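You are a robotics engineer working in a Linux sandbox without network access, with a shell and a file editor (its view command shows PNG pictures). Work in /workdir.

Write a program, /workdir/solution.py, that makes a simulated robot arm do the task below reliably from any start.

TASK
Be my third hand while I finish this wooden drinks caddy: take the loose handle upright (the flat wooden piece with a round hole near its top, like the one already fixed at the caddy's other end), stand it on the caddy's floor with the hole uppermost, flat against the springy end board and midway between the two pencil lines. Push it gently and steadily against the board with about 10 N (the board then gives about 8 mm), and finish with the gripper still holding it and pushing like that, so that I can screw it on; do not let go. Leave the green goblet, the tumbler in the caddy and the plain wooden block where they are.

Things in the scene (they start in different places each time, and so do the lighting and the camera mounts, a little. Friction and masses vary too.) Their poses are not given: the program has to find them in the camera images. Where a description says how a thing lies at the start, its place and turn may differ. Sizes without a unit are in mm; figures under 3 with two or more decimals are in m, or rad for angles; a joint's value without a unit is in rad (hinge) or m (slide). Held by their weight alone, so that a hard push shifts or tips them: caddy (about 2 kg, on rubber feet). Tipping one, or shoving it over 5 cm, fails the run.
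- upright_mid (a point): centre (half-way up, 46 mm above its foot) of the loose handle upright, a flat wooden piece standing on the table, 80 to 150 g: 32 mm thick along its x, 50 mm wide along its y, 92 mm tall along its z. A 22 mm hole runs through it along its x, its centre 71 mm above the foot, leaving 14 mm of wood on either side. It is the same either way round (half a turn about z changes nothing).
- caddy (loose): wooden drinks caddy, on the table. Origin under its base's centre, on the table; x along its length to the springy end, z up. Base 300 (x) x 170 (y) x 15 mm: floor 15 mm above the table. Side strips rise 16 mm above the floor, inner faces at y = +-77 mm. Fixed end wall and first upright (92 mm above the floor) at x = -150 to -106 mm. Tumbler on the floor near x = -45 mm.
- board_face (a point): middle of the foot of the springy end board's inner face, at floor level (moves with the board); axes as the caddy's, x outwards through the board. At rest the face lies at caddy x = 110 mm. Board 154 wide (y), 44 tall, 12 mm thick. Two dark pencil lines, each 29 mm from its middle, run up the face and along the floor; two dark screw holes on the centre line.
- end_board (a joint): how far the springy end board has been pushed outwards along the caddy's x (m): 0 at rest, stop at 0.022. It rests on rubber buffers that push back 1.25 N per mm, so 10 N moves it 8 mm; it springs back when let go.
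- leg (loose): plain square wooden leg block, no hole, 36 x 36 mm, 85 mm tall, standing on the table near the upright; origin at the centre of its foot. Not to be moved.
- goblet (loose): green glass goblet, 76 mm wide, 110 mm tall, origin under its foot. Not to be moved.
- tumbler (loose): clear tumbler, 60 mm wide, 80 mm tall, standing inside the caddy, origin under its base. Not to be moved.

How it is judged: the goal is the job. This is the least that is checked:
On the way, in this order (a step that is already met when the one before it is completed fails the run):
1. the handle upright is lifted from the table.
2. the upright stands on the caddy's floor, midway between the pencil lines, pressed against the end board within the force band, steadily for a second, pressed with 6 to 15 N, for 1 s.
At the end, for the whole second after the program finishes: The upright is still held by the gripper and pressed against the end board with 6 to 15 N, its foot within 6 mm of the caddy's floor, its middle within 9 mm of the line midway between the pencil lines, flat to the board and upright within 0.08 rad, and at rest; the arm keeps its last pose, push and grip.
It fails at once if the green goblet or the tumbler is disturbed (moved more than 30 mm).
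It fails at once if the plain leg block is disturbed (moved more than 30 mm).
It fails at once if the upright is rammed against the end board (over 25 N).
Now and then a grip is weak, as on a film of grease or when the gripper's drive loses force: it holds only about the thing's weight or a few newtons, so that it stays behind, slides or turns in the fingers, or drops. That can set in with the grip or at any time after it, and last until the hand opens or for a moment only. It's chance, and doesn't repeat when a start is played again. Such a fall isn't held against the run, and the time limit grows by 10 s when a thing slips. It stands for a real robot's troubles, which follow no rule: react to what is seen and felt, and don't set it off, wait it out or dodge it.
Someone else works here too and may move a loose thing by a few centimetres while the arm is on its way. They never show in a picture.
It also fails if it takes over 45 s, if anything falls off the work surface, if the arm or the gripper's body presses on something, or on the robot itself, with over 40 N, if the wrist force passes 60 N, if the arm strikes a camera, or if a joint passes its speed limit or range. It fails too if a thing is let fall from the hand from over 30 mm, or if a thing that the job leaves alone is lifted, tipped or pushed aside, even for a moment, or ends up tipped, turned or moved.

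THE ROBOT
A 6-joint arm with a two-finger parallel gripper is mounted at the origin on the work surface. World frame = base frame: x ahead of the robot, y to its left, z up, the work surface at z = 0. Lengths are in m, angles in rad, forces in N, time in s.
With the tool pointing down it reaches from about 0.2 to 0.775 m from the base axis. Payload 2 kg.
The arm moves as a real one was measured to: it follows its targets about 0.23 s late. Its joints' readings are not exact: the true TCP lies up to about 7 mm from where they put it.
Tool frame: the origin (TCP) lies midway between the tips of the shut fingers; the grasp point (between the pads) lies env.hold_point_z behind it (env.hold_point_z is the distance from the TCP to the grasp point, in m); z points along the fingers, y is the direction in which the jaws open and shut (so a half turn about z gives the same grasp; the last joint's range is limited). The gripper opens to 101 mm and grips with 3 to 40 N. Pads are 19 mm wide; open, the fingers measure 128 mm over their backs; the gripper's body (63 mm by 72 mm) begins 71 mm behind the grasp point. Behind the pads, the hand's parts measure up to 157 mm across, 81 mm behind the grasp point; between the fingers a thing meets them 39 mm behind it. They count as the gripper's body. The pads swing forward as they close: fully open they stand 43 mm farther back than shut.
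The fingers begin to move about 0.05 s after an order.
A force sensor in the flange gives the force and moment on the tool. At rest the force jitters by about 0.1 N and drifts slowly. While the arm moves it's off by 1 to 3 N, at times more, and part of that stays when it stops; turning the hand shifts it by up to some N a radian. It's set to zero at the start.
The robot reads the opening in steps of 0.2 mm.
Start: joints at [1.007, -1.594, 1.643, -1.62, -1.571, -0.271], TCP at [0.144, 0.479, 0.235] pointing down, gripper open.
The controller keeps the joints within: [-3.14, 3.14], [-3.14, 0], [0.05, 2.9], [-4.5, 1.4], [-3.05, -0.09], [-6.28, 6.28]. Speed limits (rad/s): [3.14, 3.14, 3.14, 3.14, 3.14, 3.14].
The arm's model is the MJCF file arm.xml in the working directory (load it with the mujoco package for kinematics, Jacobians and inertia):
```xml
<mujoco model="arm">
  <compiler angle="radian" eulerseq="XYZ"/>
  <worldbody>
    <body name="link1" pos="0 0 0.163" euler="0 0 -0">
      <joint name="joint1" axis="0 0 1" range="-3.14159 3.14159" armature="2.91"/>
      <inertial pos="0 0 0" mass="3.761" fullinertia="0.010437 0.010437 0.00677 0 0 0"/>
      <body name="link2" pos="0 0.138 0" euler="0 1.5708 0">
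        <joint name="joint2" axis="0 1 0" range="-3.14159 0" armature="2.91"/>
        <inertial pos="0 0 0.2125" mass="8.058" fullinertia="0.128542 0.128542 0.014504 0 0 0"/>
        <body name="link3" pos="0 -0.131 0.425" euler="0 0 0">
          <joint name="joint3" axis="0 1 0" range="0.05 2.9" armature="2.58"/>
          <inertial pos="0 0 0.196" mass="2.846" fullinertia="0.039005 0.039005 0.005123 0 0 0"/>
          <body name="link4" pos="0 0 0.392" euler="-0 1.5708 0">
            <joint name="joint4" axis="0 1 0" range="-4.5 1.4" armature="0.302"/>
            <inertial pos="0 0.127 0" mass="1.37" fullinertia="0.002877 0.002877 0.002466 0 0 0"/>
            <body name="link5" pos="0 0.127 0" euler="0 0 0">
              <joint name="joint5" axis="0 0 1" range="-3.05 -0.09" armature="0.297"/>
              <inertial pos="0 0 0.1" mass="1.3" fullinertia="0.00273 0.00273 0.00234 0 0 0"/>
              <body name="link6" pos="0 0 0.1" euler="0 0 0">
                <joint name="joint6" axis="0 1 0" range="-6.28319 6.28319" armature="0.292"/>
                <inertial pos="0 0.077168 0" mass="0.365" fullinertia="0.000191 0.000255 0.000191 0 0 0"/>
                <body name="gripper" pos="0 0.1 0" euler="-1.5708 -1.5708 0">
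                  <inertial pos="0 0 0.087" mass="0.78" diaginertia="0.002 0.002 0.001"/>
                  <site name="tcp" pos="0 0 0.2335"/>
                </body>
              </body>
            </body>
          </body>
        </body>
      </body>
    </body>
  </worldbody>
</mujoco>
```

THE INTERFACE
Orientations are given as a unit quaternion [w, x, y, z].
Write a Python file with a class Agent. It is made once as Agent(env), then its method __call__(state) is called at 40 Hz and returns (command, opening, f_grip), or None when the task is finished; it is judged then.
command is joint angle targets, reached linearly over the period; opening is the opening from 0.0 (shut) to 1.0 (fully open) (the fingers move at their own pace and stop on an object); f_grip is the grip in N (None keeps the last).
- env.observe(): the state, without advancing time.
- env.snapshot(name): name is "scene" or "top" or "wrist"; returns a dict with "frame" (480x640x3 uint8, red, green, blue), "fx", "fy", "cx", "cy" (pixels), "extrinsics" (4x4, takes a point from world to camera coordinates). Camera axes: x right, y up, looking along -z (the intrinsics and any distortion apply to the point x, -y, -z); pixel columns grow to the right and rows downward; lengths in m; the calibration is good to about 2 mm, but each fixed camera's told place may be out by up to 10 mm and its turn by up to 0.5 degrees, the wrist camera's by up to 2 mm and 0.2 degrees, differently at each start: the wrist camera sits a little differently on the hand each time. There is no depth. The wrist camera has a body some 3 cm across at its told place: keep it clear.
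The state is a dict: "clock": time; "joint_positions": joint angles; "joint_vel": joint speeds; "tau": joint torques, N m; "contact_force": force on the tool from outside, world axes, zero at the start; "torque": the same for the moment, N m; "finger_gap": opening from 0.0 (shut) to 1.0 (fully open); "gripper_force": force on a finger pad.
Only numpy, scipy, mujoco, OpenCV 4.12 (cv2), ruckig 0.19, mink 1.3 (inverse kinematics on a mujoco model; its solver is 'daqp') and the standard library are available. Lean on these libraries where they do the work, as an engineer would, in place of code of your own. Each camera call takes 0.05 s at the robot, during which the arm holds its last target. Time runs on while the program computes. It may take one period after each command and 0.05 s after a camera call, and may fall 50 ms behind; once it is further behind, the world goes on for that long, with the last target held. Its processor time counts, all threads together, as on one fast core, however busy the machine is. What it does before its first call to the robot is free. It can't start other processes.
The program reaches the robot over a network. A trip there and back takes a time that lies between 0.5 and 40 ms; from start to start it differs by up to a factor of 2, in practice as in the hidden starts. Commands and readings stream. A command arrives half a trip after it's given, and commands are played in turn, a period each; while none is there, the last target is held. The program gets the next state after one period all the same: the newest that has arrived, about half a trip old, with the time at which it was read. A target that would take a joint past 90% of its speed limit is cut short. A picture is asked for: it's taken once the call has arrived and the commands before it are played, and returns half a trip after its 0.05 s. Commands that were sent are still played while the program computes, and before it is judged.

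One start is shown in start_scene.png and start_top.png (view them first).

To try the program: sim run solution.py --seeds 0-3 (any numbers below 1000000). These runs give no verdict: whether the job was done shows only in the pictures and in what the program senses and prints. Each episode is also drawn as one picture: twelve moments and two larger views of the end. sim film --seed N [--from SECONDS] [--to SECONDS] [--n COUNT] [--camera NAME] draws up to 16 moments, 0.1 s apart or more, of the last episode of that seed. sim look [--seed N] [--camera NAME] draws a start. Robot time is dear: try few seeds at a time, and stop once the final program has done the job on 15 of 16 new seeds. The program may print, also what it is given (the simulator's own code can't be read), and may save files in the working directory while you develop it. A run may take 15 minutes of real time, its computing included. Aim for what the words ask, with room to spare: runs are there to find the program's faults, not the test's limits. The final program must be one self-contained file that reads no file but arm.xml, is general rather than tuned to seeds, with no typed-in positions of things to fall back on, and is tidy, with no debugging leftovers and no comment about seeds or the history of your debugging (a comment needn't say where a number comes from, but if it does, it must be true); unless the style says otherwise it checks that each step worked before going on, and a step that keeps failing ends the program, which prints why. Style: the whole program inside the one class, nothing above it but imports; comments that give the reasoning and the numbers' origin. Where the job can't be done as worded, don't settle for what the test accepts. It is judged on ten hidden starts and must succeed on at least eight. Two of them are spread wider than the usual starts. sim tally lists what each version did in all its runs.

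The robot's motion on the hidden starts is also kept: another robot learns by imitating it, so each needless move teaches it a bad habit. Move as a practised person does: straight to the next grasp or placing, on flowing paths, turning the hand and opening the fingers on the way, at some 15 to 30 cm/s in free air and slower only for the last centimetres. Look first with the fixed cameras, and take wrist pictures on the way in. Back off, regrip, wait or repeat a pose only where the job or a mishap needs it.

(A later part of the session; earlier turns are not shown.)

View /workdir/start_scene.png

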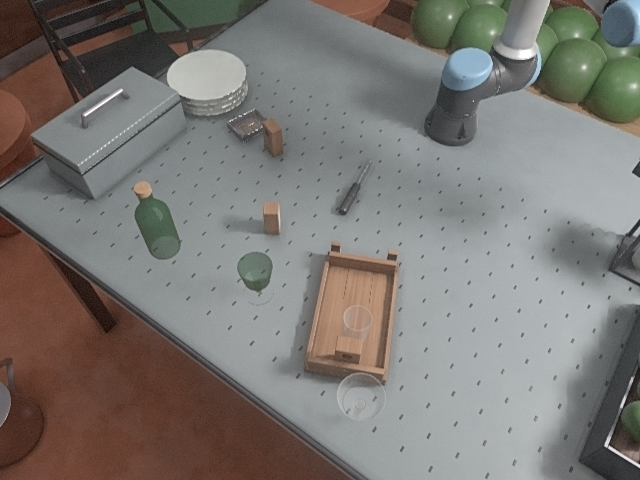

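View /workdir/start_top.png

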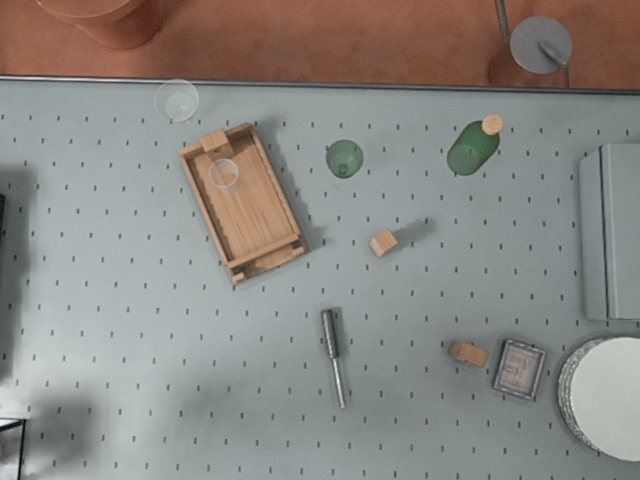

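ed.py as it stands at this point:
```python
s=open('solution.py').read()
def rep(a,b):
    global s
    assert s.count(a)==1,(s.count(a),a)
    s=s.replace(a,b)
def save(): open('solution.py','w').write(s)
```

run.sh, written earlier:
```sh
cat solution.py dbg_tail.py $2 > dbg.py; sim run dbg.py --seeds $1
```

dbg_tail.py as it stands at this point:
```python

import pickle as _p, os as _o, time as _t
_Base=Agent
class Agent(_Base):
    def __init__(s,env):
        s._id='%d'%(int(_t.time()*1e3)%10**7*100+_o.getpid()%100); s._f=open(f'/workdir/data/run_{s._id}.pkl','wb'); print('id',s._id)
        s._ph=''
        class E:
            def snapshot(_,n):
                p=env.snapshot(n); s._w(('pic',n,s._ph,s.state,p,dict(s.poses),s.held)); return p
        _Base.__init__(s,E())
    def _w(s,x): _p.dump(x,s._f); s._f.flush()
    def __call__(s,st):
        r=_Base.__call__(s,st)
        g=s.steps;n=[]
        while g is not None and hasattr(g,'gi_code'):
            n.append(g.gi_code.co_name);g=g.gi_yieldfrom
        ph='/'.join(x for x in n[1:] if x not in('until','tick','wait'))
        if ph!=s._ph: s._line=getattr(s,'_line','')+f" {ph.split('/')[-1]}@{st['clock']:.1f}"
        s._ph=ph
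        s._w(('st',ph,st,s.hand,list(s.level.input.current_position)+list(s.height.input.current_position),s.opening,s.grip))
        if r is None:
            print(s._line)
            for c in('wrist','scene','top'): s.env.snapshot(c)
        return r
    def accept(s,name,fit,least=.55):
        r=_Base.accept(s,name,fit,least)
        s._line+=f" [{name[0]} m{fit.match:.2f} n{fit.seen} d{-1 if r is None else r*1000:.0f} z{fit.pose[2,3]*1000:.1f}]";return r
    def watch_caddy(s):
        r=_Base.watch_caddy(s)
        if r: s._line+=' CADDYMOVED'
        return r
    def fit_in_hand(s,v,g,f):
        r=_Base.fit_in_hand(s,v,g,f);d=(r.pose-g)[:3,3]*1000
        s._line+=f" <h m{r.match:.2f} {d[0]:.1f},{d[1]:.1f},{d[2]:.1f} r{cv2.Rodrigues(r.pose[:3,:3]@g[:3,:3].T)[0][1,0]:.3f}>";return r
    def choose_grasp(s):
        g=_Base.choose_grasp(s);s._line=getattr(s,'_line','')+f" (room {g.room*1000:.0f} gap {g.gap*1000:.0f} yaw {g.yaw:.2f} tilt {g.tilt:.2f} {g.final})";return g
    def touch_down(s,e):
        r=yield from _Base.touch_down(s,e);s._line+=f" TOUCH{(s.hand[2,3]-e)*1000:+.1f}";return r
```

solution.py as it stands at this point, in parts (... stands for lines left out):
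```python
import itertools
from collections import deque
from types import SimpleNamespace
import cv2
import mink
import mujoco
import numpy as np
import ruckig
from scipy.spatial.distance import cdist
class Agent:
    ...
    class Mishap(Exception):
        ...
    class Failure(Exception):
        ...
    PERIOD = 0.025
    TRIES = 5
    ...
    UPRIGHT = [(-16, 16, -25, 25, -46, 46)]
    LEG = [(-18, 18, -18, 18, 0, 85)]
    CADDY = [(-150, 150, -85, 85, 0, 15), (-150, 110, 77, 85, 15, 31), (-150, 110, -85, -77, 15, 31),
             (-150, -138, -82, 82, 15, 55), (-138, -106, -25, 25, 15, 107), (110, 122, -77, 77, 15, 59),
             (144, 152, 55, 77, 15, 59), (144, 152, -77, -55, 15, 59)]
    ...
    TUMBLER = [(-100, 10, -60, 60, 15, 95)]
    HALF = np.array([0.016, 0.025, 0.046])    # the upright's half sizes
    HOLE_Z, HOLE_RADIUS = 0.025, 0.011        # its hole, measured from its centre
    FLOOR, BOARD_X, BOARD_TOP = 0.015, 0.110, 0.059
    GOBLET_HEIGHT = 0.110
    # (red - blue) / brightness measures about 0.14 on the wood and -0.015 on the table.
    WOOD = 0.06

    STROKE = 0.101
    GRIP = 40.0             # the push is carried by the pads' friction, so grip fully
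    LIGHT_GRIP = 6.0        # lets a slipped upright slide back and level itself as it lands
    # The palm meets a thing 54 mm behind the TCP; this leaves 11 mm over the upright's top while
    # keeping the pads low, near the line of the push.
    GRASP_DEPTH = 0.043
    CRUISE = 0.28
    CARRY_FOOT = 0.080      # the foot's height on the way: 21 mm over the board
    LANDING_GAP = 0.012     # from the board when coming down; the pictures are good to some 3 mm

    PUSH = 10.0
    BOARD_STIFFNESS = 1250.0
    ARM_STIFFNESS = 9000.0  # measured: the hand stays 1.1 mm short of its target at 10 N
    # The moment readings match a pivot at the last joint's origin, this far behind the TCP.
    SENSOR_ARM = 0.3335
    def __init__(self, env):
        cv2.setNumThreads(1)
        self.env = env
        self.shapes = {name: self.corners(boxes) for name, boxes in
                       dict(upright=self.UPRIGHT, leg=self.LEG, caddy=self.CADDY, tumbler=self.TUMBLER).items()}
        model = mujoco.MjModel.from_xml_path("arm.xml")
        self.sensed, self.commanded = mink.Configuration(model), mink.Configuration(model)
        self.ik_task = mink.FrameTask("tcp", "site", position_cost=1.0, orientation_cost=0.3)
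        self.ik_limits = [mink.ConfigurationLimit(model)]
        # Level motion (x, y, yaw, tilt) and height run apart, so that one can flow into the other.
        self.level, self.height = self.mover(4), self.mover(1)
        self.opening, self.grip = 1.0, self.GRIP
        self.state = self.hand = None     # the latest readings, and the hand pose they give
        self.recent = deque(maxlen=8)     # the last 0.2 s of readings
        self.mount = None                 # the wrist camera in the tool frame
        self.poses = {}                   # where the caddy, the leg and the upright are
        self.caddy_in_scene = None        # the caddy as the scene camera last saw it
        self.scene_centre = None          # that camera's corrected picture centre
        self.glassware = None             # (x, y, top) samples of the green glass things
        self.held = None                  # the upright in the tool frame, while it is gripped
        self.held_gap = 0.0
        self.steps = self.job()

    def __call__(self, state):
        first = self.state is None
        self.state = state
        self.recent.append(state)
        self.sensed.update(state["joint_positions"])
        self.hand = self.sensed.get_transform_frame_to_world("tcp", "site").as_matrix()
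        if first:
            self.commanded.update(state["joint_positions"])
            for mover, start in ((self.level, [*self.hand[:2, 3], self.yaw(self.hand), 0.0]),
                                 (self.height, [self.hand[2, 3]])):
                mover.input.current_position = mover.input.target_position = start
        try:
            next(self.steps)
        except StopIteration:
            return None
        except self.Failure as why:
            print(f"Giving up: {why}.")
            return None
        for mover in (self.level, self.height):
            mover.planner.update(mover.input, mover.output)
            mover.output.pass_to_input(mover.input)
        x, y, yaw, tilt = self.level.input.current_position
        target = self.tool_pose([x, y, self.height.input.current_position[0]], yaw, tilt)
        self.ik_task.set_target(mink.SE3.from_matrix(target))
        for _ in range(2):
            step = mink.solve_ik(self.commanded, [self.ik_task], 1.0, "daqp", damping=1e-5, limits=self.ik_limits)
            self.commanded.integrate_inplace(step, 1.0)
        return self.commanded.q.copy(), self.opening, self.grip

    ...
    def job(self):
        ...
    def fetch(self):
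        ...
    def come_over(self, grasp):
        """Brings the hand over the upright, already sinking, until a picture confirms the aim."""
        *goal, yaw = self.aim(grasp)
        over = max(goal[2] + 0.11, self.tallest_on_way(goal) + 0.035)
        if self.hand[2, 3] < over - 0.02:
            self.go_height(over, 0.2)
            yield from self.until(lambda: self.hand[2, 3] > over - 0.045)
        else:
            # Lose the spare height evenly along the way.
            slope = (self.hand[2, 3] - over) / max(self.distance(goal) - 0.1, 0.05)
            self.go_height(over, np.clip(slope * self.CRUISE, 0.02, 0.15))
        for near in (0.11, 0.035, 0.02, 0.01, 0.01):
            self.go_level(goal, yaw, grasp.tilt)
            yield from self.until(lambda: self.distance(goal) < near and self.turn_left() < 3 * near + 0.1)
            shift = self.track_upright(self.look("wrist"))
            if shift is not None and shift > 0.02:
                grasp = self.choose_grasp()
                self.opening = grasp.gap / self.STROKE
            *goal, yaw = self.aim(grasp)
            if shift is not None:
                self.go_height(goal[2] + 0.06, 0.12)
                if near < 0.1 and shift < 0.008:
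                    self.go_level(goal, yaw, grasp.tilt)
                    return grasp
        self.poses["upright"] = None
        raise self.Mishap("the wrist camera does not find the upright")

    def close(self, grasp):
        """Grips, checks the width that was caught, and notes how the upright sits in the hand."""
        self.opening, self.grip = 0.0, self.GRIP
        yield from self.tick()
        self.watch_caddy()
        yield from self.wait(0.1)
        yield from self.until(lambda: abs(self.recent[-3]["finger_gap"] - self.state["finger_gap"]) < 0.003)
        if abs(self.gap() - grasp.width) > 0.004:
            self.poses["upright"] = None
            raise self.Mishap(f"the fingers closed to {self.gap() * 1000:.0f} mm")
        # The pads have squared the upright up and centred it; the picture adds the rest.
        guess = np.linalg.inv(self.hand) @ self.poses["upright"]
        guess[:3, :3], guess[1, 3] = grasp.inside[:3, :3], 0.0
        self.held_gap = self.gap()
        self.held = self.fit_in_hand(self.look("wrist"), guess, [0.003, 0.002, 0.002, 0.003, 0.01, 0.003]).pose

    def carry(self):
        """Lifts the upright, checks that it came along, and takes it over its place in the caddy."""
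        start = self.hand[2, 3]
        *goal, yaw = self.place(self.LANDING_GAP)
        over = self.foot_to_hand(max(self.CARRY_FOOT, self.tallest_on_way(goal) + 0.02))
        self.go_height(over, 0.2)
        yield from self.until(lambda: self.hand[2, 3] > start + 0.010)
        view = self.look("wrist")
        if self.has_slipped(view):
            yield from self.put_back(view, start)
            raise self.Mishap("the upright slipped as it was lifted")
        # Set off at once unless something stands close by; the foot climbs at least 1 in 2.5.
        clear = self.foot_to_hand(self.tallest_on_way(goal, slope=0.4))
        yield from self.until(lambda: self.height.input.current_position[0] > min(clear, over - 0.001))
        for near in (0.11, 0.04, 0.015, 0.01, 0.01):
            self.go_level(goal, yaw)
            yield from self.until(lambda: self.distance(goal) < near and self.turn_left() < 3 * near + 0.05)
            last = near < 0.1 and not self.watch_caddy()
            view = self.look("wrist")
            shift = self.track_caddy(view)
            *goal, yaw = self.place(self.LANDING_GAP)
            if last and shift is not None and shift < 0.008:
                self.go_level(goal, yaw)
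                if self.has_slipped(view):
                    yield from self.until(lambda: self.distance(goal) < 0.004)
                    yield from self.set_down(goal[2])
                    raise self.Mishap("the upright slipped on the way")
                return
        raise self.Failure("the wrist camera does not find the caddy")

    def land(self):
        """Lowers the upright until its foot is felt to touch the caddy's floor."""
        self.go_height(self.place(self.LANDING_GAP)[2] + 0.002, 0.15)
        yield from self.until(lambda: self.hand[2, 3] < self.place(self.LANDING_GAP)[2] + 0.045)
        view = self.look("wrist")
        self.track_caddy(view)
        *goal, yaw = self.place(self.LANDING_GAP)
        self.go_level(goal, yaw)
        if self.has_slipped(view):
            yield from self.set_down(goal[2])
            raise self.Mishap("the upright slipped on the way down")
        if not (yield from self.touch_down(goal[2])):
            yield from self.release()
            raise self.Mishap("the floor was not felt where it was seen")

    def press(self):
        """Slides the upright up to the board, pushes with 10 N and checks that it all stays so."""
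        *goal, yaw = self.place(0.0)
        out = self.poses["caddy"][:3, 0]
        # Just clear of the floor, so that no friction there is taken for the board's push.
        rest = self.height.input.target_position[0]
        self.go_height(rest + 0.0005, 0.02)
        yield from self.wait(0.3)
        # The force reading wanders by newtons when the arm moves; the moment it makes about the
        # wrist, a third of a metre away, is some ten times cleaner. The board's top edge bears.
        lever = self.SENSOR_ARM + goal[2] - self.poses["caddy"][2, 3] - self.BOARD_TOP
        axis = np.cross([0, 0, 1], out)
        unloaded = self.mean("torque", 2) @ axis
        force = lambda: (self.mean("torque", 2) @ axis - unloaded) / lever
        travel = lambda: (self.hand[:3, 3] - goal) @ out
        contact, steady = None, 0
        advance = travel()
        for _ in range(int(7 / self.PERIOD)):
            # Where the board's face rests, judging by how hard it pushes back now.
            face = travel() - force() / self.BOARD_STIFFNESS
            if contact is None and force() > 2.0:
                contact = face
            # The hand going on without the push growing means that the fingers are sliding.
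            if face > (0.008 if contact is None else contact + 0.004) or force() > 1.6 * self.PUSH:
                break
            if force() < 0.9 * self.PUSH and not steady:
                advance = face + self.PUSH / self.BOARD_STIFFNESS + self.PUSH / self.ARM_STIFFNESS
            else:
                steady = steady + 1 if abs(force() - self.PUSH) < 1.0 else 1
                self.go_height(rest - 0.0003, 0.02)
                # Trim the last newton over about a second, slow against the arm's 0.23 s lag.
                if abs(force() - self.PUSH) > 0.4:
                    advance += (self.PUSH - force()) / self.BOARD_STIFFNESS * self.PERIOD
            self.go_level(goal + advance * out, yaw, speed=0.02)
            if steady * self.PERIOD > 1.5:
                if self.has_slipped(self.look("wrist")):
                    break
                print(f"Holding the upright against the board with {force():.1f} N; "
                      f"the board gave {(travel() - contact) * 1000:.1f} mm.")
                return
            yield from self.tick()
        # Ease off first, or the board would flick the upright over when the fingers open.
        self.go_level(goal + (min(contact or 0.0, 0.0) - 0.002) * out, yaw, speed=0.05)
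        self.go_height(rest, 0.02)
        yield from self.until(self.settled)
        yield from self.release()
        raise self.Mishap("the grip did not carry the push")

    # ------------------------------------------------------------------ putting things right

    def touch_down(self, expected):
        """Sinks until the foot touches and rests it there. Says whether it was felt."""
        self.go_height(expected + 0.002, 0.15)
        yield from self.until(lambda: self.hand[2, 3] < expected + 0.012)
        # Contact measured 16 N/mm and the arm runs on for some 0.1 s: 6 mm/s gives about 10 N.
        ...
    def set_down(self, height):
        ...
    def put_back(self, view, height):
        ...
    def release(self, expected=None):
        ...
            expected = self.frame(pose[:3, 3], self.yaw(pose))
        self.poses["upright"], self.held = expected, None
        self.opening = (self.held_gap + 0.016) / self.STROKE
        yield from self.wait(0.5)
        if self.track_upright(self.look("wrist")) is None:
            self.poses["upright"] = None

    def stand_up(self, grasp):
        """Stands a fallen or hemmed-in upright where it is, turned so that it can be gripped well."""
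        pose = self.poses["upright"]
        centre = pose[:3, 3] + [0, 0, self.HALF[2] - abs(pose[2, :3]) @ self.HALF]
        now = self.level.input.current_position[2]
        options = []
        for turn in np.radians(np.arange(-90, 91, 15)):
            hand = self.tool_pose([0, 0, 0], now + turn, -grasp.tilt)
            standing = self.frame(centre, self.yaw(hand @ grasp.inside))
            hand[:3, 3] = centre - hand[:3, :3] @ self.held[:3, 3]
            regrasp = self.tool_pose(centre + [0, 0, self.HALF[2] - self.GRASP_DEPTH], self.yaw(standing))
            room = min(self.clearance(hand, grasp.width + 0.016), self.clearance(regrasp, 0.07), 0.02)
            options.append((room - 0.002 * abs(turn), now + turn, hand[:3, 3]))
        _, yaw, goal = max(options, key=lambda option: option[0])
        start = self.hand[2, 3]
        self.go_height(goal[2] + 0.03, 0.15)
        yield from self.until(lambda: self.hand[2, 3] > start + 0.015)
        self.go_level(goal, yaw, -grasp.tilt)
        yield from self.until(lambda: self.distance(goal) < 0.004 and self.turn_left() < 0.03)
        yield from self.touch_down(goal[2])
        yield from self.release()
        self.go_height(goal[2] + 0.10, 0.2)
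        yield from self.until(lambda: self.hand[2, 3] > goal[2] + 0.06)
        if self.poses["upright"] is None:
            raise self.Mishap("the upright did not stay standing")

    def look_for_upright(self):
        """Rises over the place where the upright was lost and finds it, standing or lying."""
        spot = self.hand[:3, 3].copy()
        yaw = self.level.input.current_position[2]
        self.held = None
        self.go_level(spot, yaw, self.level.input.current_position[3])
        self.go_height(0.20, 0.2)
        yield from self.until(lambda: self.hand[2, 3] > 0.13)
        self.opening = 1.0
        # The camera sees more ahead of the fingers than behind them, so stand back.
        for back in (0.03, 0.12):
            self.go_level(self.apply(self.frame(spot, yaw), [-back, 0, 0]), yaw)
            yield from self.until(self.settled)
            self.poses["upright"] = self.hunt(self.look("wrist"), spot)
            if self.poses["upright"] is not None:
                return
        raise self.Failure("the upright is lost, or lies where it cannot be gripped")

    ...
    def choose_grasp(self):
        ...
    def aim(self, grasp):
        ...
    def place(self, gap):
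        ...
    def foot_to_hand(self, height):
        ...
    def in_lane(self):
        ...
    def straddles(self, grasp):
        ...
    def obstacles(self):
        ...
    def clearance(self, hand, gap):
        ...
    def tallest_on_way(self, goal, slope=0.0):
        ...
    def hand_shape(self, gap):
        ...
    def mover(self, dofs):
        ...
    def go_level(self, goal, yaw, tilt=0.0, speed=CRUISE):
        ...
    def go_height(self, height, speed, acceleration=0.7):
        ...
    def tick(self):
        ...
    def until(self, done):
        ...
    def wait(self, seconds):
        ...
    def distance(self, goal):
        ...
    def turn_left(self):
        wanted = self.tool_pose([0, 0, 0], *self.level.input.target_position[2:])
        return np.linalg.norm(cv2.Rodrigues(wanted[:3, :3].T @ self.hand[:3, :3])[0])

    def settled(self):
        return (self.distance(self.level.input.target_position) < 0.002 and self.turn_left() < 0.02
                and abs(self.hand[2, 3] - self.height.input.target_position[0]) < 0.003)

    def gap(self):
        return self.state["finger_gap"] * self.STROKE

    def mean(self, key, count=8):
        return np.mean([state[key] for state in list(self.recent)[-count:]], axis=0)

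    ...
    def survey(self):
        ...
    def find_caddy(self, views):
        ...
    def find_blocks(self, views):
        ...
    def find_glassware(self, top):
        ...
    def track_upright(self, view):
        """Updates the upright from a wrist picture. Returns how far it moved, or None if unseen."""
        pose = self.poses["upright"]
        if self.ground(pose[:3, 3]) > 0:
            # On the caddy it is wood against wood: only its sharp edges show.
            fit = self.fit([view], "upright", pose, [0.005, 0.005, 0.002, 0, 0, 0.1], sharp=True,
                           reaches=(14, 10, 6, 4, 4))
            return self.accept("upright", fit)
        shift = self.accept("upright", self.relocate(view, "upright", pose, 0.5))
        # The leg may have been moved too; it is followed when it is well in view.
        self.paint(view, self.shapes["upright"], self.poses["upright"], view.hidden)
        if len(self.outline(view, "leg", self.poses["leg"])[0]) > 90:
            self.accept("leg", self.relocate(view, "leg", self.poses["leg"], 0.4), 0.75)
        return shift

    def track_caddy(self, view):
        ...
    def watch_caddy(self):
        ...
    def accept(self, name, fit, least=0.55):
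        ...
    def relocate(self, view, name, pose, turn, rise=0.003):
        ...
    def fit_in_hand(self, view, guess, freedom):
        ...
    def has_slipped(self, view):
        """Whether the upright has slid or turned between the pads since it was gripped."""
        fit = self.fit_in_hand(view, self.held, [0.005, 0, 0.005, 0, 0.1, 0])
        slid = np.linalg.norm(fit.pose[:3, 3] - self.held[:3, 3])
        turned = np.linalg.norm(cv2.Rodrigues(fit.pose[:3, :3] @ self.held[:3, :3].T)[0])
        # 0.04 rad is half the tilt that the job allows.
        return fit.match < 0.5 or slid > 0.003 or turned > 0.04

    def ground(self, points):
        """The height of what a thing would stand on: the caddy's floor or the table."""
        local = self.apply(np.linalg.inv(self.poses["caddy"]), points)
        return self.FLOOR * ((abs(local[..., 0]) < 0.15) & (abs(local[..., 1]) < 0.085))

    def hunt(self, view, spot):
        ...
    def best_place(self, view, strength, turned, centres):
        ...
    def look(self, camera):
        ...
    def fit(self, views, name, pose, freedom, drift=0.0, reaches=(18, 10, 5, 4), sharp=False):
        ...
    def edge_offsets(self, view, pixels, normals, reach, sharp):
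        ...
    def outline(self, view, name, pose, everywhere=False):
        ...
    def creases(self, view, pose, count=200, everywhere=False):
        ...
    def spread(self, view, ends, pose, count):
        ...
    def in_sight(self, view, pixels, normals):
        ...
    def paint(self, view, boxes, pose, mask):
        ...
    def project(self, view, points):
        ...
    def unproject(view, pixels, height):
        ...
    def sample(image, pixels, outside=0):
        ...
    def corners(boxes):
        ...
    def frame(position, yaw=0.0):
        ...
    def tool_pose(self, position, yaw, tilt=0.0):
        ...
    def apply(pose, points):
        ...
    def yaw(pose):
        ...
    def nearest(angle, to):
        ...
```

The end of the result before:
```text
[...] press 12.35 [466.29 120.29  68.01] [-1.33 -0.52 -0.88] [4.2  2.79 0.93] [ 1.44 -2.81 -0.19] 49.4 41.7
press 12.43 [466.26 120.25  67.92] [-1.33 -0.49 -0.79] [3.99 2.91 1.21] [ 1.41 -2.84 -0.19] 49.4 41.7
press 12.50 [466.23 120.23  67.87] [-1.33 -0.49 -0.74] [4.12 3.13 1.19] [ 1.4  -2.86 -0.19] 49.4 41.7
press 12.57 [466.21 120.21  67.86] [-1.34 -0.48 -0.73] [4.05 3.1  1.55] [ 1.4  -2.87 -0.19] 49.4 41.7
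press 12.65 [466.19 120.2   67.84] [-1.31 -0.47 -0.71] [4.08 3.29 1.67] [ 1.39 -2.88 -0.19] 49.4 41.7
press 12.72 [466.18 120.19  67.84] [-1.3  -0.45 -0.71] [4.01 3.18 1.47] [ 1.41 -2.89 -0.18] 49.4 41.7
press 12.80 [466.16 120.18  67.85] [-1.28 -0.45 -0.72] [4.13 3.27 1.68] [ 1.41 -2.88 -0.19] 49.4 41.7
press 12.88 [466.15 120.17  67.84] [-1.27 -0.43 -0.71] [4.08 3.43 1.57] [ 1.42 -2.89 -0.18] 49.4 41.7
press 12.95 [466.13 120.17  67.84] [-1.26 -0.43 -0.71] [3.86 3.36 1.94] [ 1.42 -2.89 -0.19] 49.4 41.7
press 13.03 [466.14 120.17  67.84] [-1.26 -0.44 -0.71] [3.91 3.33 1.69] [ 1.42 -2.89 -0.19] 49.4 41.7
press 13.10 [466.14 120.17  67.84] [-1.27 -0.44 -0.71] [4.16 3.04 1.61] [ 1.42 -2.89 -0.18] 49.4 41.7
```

```bash
cd /workdir; python - <<'E'
from ed import *
import ed,re
def cut(a,b,new):
    i=ed.s.index(a);j=ed.s.index(b,i);ed.s=ed.s[:i]+new+ed.s[j:]
rep('''    LIGHT_GRIP = 6.0        # lets a slipped upright slide back and level itself as it lands
''','''    WEAK_GRIP = 36.5        # a sound grip reads 39 to 43 N on the pads
''')
rep('''        self.held_gap = 0.0
''','''        self.held_gap = 0.0
        self.unloaded = None              # the moment reading when the hand last touched nothing
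''')
rep('''        self.opening, self.grip = 1.0, self.GRIP
''','''        self.opening = 1.0
''')
rep('self.opening, self.grip\n','self.opening, self.GRIP\n')
rep('''        self.opening, self.grip = 0.0, self.GRIP
''','''        self.unloaded = self.mean("torque", 4)
        self.opening = 0.0
''')
rep('''            self.poses["upright"] = None
            raise self.Mishap(f"the fingers closed to {self.gap() * 1000:.0f} mm")
''','''            caught, self.opening, self.poses["upright"] = self.gap(), grasp.gap / self.STROKE, None
            yield from self.wait(0.6)
            raise self.Mishap(f"the fingers closed to {caught * 1000:.0f} mm")
''')
cut('        yield from self.until(lambda: self.hand[2, 3] > start + 0.010)','        # Set off at once','''        yield from self.until(lambda: self.hand[2, 3] > start + 0.010 or self.grip_is_weak())
        if self.grip_is_weak():
            yield from self.put_back(start)
            raise self.Mishap("the grip went weak at the lift")
        if self.has_slipped(self.look("wrist")):
            yield from self.put_back(start)
            raise self.Mishap("the upright slipped as it was lifted")
''')
rep('''                    yield from self.set_down(goal[2])
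                    raise''','''                    yield from self.set_down(goal[2], self.MOST_SLIDE)
                    raise''')
cut('''        if self.has_slipped(view):
            yield from self.set_down(goal[2])''','    def press','''        if self.has_slipped(view):
            yield from self.set_down(goal[2], self.MOST_SLIDE)
            raise self.Mishap("the upright slipped on the way down")
        if not (yield from self.touch_down(goal[2])):
            yield from self.release()
            raise self.Mishap("the floor was not felt where it was seen")

''')
rep('''    CRUISE = 0.28
''','''    MOST_SLIDE = 0.035      # how far the upright can slide down before it leaves the pads
    CRUISE = 0.28
''')
rep('''        self.go_height(rest + 0.0005, 0.02)
        yield from self.wait(0.3)
''','''        self.go_height(rest + 0.0005, 0.02)
        yield from self.wait(0.15)
''')
rep('''        unloaded = self.mean("torque", 2) @ axis
        force = lambda: (self.mean("torque", 2) @ axis - unloaded) / lever
''','''        force = lambda: (self.mean("torque", 2) - self.unloaded) @ axis / lever
''')
rep('''            if contact is None and force() > 2.0:
''','''            if contact is None and force() > 2.0 and face > -0.007:
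''')
rep('''            if face > (0.008 if contact is None else contact + 0.004) or force() > 1.6 * self.PUSH:
''','''            sliding = face > (0.008 if contact is None else contact + 0.004)
            if sliding or self.grip_is_weak() or force() > 1.6 * self.PUSH:
''')
rep('''            if force() < 0.9 * self.PUSH and not steady:''','''            if contact is None or (force() < 0.9 * self.PUSH and not steady):''')
rep('''        self.go_level(goal + (min(contact or 0.0, 0.0) - 0.002) * out, yaw, speed=0.05)
''','''        self.go_level(goal + min(travel(), (contact or 0.0) - 0.002) * out, yaw, speed=0.05)
''')
cut('    # ------------------------------------------------------------------ putting things right','    def stand_up','''    def touch_down(self, expected, early=0.0):
        """Sinks until the foot touches, which may be this much early. Says whether it was felt."""
        start = expected + early + 0.0015
        self.go_height(min(start, self.height.input.current_position[0]), 0.15, 2.0 if early else 0.7)
        yield from self.wait(0.3 if early else 0.0)
        yield from self.until(lambda: self.hand[2, 3] < start + 0.010)
        # Contact measured 16 N/mm and the arm runs on for some 0.1 s: 6 mm/s gives about 10 N.
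        self.go_height(expected - 0.007, 0.014 if early else 0.006)
        free = self.mean("contact_force")[2]
        for _ in range(int(6 / self.PERIOD)):
            load = self.mean("contact_force", 2)[2] - free
            # Trust a small load only where the ground can be: braking upsets the reading.
            if load > (2.0 if self.hand[2, 3] < start + 0.002 else 6.0):
                # The target runs ahead of the arm; take that lead back at once.
                self.height.input.current_position, self.height.input.current_velocity = [self.hand[2, 3]], [0.0]
                self.height.input.current_acceleration = [0.0]
                self.go_height(self.hand[2, 3] + 0.0001, 0.02)
                return True
            if self.hand[2, 3] < expected - 0.005:
                break
            if load < 0.5:
                self.unloaded = self.mean("torque")
            free += 0.05 * load
            yield from self.tick()
        return False

    # ------------------------------------------------------------------ putting things right

    def set_down(self, expected, early=0.0):
        yield from self.touch_down(expected, early)
        yield from self.release()

    def put_back(self, height):
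        """Ends a lift that failed: lets go if the upright is on the table, else lowers it first."""
        before = self.poses["upright"]
        self.go_height(max(self.hand[2, 3], height), 0.15, 2.5)
        yield from self.wait(0.3)
        fit = self.fit([self.look("wrist")], "upright", before, [0.005, 0.005, 0.02, 0, 0.05, 0.1])
        lifted = fit.pose[2, 3] - before[2, 3]
        if fit.match < 0.6:
            yield from self.touch_down(height, self.MOST_SLIDE)
        elif lifted > 0.004:
            yield from self.touch_down(height, max(self.hand[2, 3] - height - lifted, 0.0) + 0.004)
        yield from self.release()

    def release(self):
        """Opens the fingers round the standing upright and sees where it has settled."""
        pose, self.held = self.hand @ self.held, None
        self.opening = (self.held_gap + 0.016) / self.STROKE
        yield from self.wait(0.5)
        self.poses["upright"] = self.frame([*pose[:2, 3], self.ground(pose[:3, 3]) + self.HALF[2]], self.yaw(pose))
        if self.track_upright(self.look("wrist")) is None:
            self.poses["upright"] = None

''')
rep('''        yield from self.touch_down(goal[2])
        yield from self.release()
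''','''        yield from self.set_down(goal[2], 0.004)
''')
rep('''        if self.ground(pose[:3, 3]) > 0:
            # On the caddy it is wood against wood: only its sharp edges show.
            fit = self.fit([view], "upright", pose, [0.005, 0.005, 0.002, 0, 0, 0.1], sharp=True,
                           reaches=(14, 10, 6, 4, 4))
            return self.accept("upright", fit)
''','''        if self.in_caddy(pose[:3, 3]):
            # There it is wood against wood: only its sharp edges show, and only from near by.
            fits = [self.fit([view], "upright", self.frame(step * pose[:3, 0]) @ pose,
                             [0.005, 0.005, 0.002, 0, 0, 0.1], sharp=True, reaches=(14, 9, 5, 4))
                    for step in (0.0, -0.007, 0.007)]
            return self.accept("upright", max(fits, key=lambda fit: fit.match))
''')
cut('    def ground(','    def hunt','''    def in_caddy(self, points):
        local = self.apply(np.linalg.inv(self.poses["caddy"]), points)
        return (abs(local[..., 0]) < 0.15) & (abs(local[..., 1]) < 0.085)

    def ground(self, points):
        """The height of what a thing would stand on: the caddy's floor or the table."""
        return self.in_caddy(points) * (self.poses["caddy"][2, 3] + self.FLOOR)

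''')
rep('''    def gap(self):''','''    def grip_is_weak(self):
        return self.mean("gripper_force", 2) < self.WEAK_GRIP

    def gap(self):''')
save()
E
sed -i 's/,s.opening,s.grip))/,s.opening,0))/; s/def touch_down(s,e):/def touch_down(s,e,early=0.):/; s/_Base.touch_down(s,e)/_Base.touch_down(s,e,early)/' dbg_tail.py
sh run.sh 4-11
```

```text
seed 4: ran (14.78 s, 0.06 s of it while the program computed)
  peaks (forces smoothed over 0.04 s; joint_speed as a share of its limit): {'wrist_N': 9.25, 'joint_speed': 0.41}
  printed:
    id 246335005
    Holding the upright against the board with 9.7 N; the board gave 8.4 mm.
     (room 50 gap 72 yaw 0.89 tilt -0.00 True) come_over@0.0 [u m0.94 n95 d11 z44.2] [l m0.95 n104 d12 z-2.5] [u m0.91 n146 d2 z45.6] fetch@3.7 [u m0.90 n151 d0 z46.1] close@4.9 <h m0.77 0.6,0.5,-1.6 r0.001> carry@5.2 <h m0.79 -0.1,0.0,0.2 r0.004> [c m0.90 n138 d6 z3.0] [c m0.89 n99 d1 z3.5] <h m0.77 0.3,0.0,-0.6 r-0.017> land@8.2 [c m0.93 n81 d2 z3.4] <h m0.78 0.2,0.0,-0.4 r-0.018> touch_down@9.1 TOUCH-1.1 press@10.1 <h m0.70 0.4,0.0,-0.4 r-0.010> @13.2
seed 5: ran (29.1 s)
  peaks (forces smoothed over 0.04 s; joint_speed as a share of its limit): {'wrist_N': 10.18, 'joint_speed': 0.42}
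  printed:
    id 246319606
    13.5 s: the grip did not carry the push; taking it up again.
    17.0 s: the grip did not carry the push; taking it up again.
    21.0 s: the grip did not carry the push; taking it up again.
    24.2 s: the grip did not carry the push; taking it up again.
    27.4 s: the grip did not carry the push; taking it up again.
    Giving up: the upright was not in place after 5 grasps.
     (room 11 gap 72 yaw 1.11 tilt -0.00 True) come_over@0.0 [u m0.88 n84 d10 z44.3] [l m0.75 n151 d8 z-4.3] [u m0.93 n148 d3 z46.5] [l m0.92 n129 d3 z-4.5] fetch@3.7 [u m0.92 n151 d1 z47.4] [l m0.75 n119 d-1 z-4.1] close@4.8 <h m0.74 0.3,1.0,-0.2 r-0.007> carry@5.2 <h m0.75 0.0,0.0,-0.1 r-0.000> [c m0.89 n127 d9 z3.2] [c m0.91 n101 d2 z3.9] <h m0.81 0.0,0.0,-1.5 r-0.013> land@7.9 [c m0.92 n80 d1 z3.8] <h m0.75 0.0,0.0,-1.5 r-0.013> touch_down@8.8 TOUCH-1.9 press@10.0 release@13.0 [u m0.78 n179 d1 z64.6] (room 21 gap 72 yaw -0.20 tilt 0.00 True) fetch@13.5 close@13.8 CADDYMOVED <h m0.74 0.3,1.3,-0.2 r0.001> press@14.1 release@16.5 [u m0.77 n184 d7 z64.3] (room 25 gap 72 yaw -0.19 tilt -0.00 True) fetch@17.0 close@17.5 <h m0.78 0.4,1.3,-0.4 r-0.001> press@17.9 release@20.5 [u m0.79 n181 d1 z64.3] (room 25 gap 72 yaw -0.18 tilt -0.00 True) close@21.0 CADDYMOVED <h m0.76 0.4,1.3,-0.5 r-0.001> press@21.4 release@23.7 [u m0.79 n181 d1 z64.1] (room 25 gap 72 yaw -0.18 tilt -0.00 True) close@24.2 <h m0.75 0.4,1.3,-0.4 r-0.000> press@24.6 release@26.9 [u m0.80 n180 d1 z64.0] @27.4
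seed 6: ran (21.23 s, 0.07 s of it while the program computed)
  peaks (forces smoothed over 0.04 s; joint_speed as a share of its limit): {'wrist_N': 13.28, 'joint_speed': 0.44}
  printed:
    id 246319607
    Holding the upright against the board with 9.7 N; the board gave 8.6 mm.
     (room 25 gap 54 yaw -0.17 tilt 0.00 False) come_over@0.0 [u m0.94 n151 d8 z49.9] [u m0.94 n151 d1 z51.4] [l m0.96 n119 d15 z0.2] fetch@3.5 [u m0.94 n151 d0 z51.8] close@4.7 <h m0.73 0.3,0.9,0.1 r0.008> stand_up@5.0 touch_down@6.8 TOUCH-0.3 release@7.9 [u m0.84 n114 d0 z50.8] stand_up@8.4 (room 25 gap 72 yaw 0.59 tilt 0.00 True) come_over@9.3 [u m0.86 n151 d2 z50.7] [l m0.94 n100 d1 z-0.2] [u m0.87 n151 d0 z49.4] fetch@10.8 [u m0.93 n151 d1 z50.5] close@12.1 <h m0.76 1.3,1.3,-1.7 r-0.006> carry@12.4 <h m0.76 -0.1,0.0,-0.2 r-0.005> [c m0.86 n117 d6 z6.8] [c m0.92 n104 d1 z6.3] <h m0.74 -0.2,-0.0,-0.1 r0.007> land@14.8 [c m0.93 n83 d1 z6.1] <h m0.73 -0.1,-0.0,-0.1 r0.009> touch_down@15.7 TOUCH-0.4 press@16.6 <h m0.75 0.0,-0.0,-0.1 r0.012> @19.6
seed 7: ran (13.93 s, 0.13 s of it while the program computed)
  peaks (forces smoothed over 0.04 s; joint_speed as a share of its limit): {'wrist_N': 9.78, 'joint_speed': 0.27}
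  printed:
    id 246319608
    Holding the upright against the board with 9.7 N; the board gave 8.4 mm.
     (room 50 gap 72 yaw 0.20 tilt 0.00 True) come_over@0.0 [u m0.65 n151 d7 z45.5] [l m0.93 n76 d11 z-0.1] [u m0.66 n151 d3 z47.7] [l m0.95 n104 d2 z-3.1] fetch@3.6 [u m0.92 n151 d1 z48.7] [l m0.93 n98 d1 z-2.6] close@4.7 <h m0.76 1.1,0.0,-1.3 r-0.003> carry@5.1 <h m0.80 -0.1,0.0,-0.2 r-0.004> [c m0.82 n123 d9 z1.9] [c m0.90 n97 d1 z5.0] <h m0.78 0.2,0.0,-0.3 r-0.005> land@7.4 [c m0.93 n81 d1 z5.1] <h m0.78 0.1,0.0,-0.0 r-0.005> touch_down@8.3 TOUCH-0.6 press@9.2 <h m0.74 0.3,0.0,-0.1 r0.001> @12.3
seed 8: ran (15.33 s, 0.11 s of it while the program computed)
  peaks (forces smoothed over 0.04 s; joint_speed as a share of its limit): {'wrist_N': 10.83, 'joint_speed': 0.43}; upsets: ['upright was moved 16 mm at 3.4 s']
  printed:
    id 248653866
    6.4 s: the grip went weak at the lift; taking it up again.
    Holding the upright against the board with 9.7 N; the board gave 8.4 mm.
     (room 50 gap 72 yaw 1.44 tilt -0.00 True) come_over@0.0 [u m0.93 n40 d14 z46.9] [u m0.90 n151 d17 z48.2] [l m0.93 n77 d13 z-0.3] [u m0.90 n151 d0 z48.4] [l m0.91 n120 d2 z-2.3] fetch@3.9 [u m0.87 n151 d1 z48.4] close@5.0 <h m0.81 0.2,-0.1,-1.9 r0.002> carry@5.3 put_back@5.5 release@5.8 [u m0.87 n128 d1 z49.0] (room 50 gap 72 yaw 1.42 tilt -0.00 True) close@6.4 <h m0.83 0.7,-0.0,-1.5 r0.003> carry@6.7 <h m0.81 0.0,0.0,-0.1 r0.001> [c m0.86 n125 d10 z4.4] [c m0.91 n101 d1 z5.1] <h m0.71 0.3,0.0,-0.7 r-0.014> land@8.9 [c m0.95 n81 d1 z4.5] <h m0.73 0.2,0.0,-0.5 r-0.016> touch_down@9.8 TOUCH-0.2 press@10.7 <h m0.74 0.7,0.0,-0.7 r-0.008> @13.7
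seed 9: ran (34.51 s, 0.07 s of it while the program computed)
  peaks (forces smoothed over 0.04 s; joint_speed as a share of its limit): {'wrist_N': 8.64, 'joint_speed': 0.23}; upsets: ['upright was moved 22 mm at 3.6 s']
  printed:
    id 248662969
    12.8 s: the grip did not carry the push; taking it up again.
    19.4 s: the grip did not carry the push; taking it up again.
    22.9 s: the grip did not carry the push; taking it up again.
    29.5 s: the grip did not carry the push; taking it up again.
    32.9 s: the grip did not carry the push; taking it up again.
    Giving up: the upright was not in place after 5 grasps.
     (room 36 gap 72 yaw 0.10 tilt 0.00 True) come_over@0.0 [u m0.86 n151 d35 z48.4] (room 50 gap 72 yaw 0.12 tilt 0.00 True) [u m0.94 n142 d2 z49.6] fetch@4.1 [u m0.94 n151 d1 z49.8] close@5.1 <h m0.74 0.4,1.4,-1.1 r0.003> carry@5.5 <h m0.72 -0.1,0.0,-0.1 r-0.003> [c m0.81 n127 d14 z2.0] [c m0.92 n97 d2 z5.3] <h m0.75 -0.3,-0.0,-0.1 r-0.004> land@7.9 [c m0.93 n81 d1 z4.8] <h m0.67 -0.3,0.0,0.0 r-0.001> touch_down@8.8 TOUCH-0.3 press@9.7 release@12.3 [u m0.75 n179 d0 z65.2] (room 21 gap 72 yaw 0.24 tilt 0.00 True) close@12.8 CADDYMOVED <h m0.68 0.6,1.4,-0.3 r0.002> carry@13.2 <h m0.70 0.4,0.0,0.0 r0.011> [c m0.89 n80 d16 z5.8] [c m0.89 n91 d1 z5.9] <h m0.71 0.1,0.0,-0.1 r-0.000> [c m0.90 n95 d0 z5.8] <h m0.71 0.1,0.0,-0.2 r-0.001> touch_down@13.9 TOUCH-1.2 press@16.2 release@18.9 [u m0.73 n180 d1 z65.3] (room 20 gap 72 yaw 0.24 tilt 0.00 True) fetch@19.4 close@19.7 <h m0.69 0.4,1.4,-0.1 r0.002> press@20.1 release@22.4 [u m0.70 n180 d1 z65.4] (room 20 gap 72 yaw 0.24 tilt 0.00 True) close@22.9 CADDYMOVED <h m0.71 0.4,1.4,0.0 r0.002> carry@23.3 <h m0.73 0.4,0.0,0.1 r0.010> [c m0.90 n80 d16 z5.8] [c m0.92 n87 d1 z5.8] <h m0.73 0.0,0.0,-0.0 r-0.000> [c m0.92 n92 d0 z5.7] <h m0.74 0.1,-0.0,-0.1 r-0.001> touch_down@24.0 TOUCH-1.3 press@26.3 release@29.0 [u m0.71 n181 d1 z65.3] (room 20 gap 72 yaw 0.24 tilt 0.00 True) fetch@29.5 close@29.7 <h m0.68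 0.4,1.4,-0.3 r0.001> press@30.0 release@32.4 [u m0.74 n180 d1 z65.3] @32.9
seed 10: ran (18.17 s, 0.05 s of it while the program computed)
  peaks (forces smoothed over 0.04 s; joint_speed as a share of its limit): {'wrist_N': 15.14, 'joint_speed': 0.31}
  printed:
    id 249780954
    12.3 s: the grip did not carry the push; taking it up again.
    Holding the upright against the board with 9.9 N; the board gave 8.6 mm.
     (room 50 gap 72 yaw -0.90 tilt 0.00 True) come_over@0.0 [u m0.97 n151 d9 z47.5] [u m0.93 n151 d1 z48.8] fetch@3.4 [u m0.92 n151 d0 z49.1] close@4.5 <h m0.85 0.6,-0.6,-0.1 r0.007> carry@4.9 <h m0.83 0.1,-0.0,0.1 r0.004> [c m0.84 n91 d3 z-2.9] [c m0.88 n97 d5 z4.0] <h m0.77 -0.1,-0.0,0.3 r-0.006> land@7.1 [c m0.91 n82 d1 z4.2] <h m0.81 -0.0,-0.0,0.4 r-0.001> touch_down@8.0 TOUCH-0.3 press@8.9 release@11.8 [u m0.79 n179 d0 z64.1] (room 20 gap 72 yaw -0.33 tilt 0.00 True) close@12.3 CADDYMOVED <h m0.76 0.6,-0.7,-0.3 r0.006> press@12.7 <h m0.81 0.2,-0.0,0.2 r0.010> @16.5
seed 11: ran (15.77 s, 0.06 s of it while the program computed)
  peaks (forces smoothed over 0.04 s; joint_speed as a share of its limit): {'wrist_N': 10.46, 'joint_speed': 0.24}
  printed:
    id 251387497
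    6.2 s: the grip went weak at the lift; taking it up again.
    Holding the upright against the board with 9.7 N; the board gave 8.3 mm.
     (room 47 gap 72 yaw -0.83 tilt 0.00 True) come_over@0.0 [u m0.77 n151 d9 z48.1] [u m0.83 n151 d2 z48.7] [l m0.92 n114 d8 z-0.8] fetch@3.6 [u m0.96 n151 d2 z48.1] [l m0.92 n151 d3 z-0.6] close@4.8 <h m0.81 0.1,1.2,-1.0 r0.002> carry@5.2 put_back@5.3 release@5.6 [u m0.93 n129 d0 z49.1] [l m0.91 n143 d1 z2.1] (room 46 gap 72 yaw -0.85 tilt 0.00 True) close@6.2 <h m0.82 0.3,1.2,-0.2 r0.005> carry@6.5 <h m0.83 0.1,0.0,0.1 r0.005> [c m0.88 n114 d9 z3.1] [c m0.88 n98 d9 z4.5] [c m0.92 n98 d1 z4.3] <h m0.81 0.4,0.0,-0.6 r-0.006> land@9.3 [c m0.92 n79 d1 z2.8] <h m0.80 0.2,0.0,-0.5 r-0.007> touch_down@10.2 TOUCH+0.4 press@11.0 <h m0.79 0.5,0.0,-0.5 r-0.001> @14.1
seed 4 drawn, picture: /workdir/pics/film_29_4.png
seed 5 drawn, picture: /workdir/pics/film_29_5.png
seed 6 drawn, picture: /workdir/pics/film_29_6.png
seed 7 drawn, picture: /workdir/pics/film_29_7.png
seed 8 drawn, picture: /workdir/pics/film_29_8.png
seed 9 drawn, picture: /workdir/pics/film_29_9.png
seed 10 drawn, picture: /workdir/pics/film_29_10.png
seed 11 drawn, picture: /workdir/pics/film_29_11.png
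8 run
```

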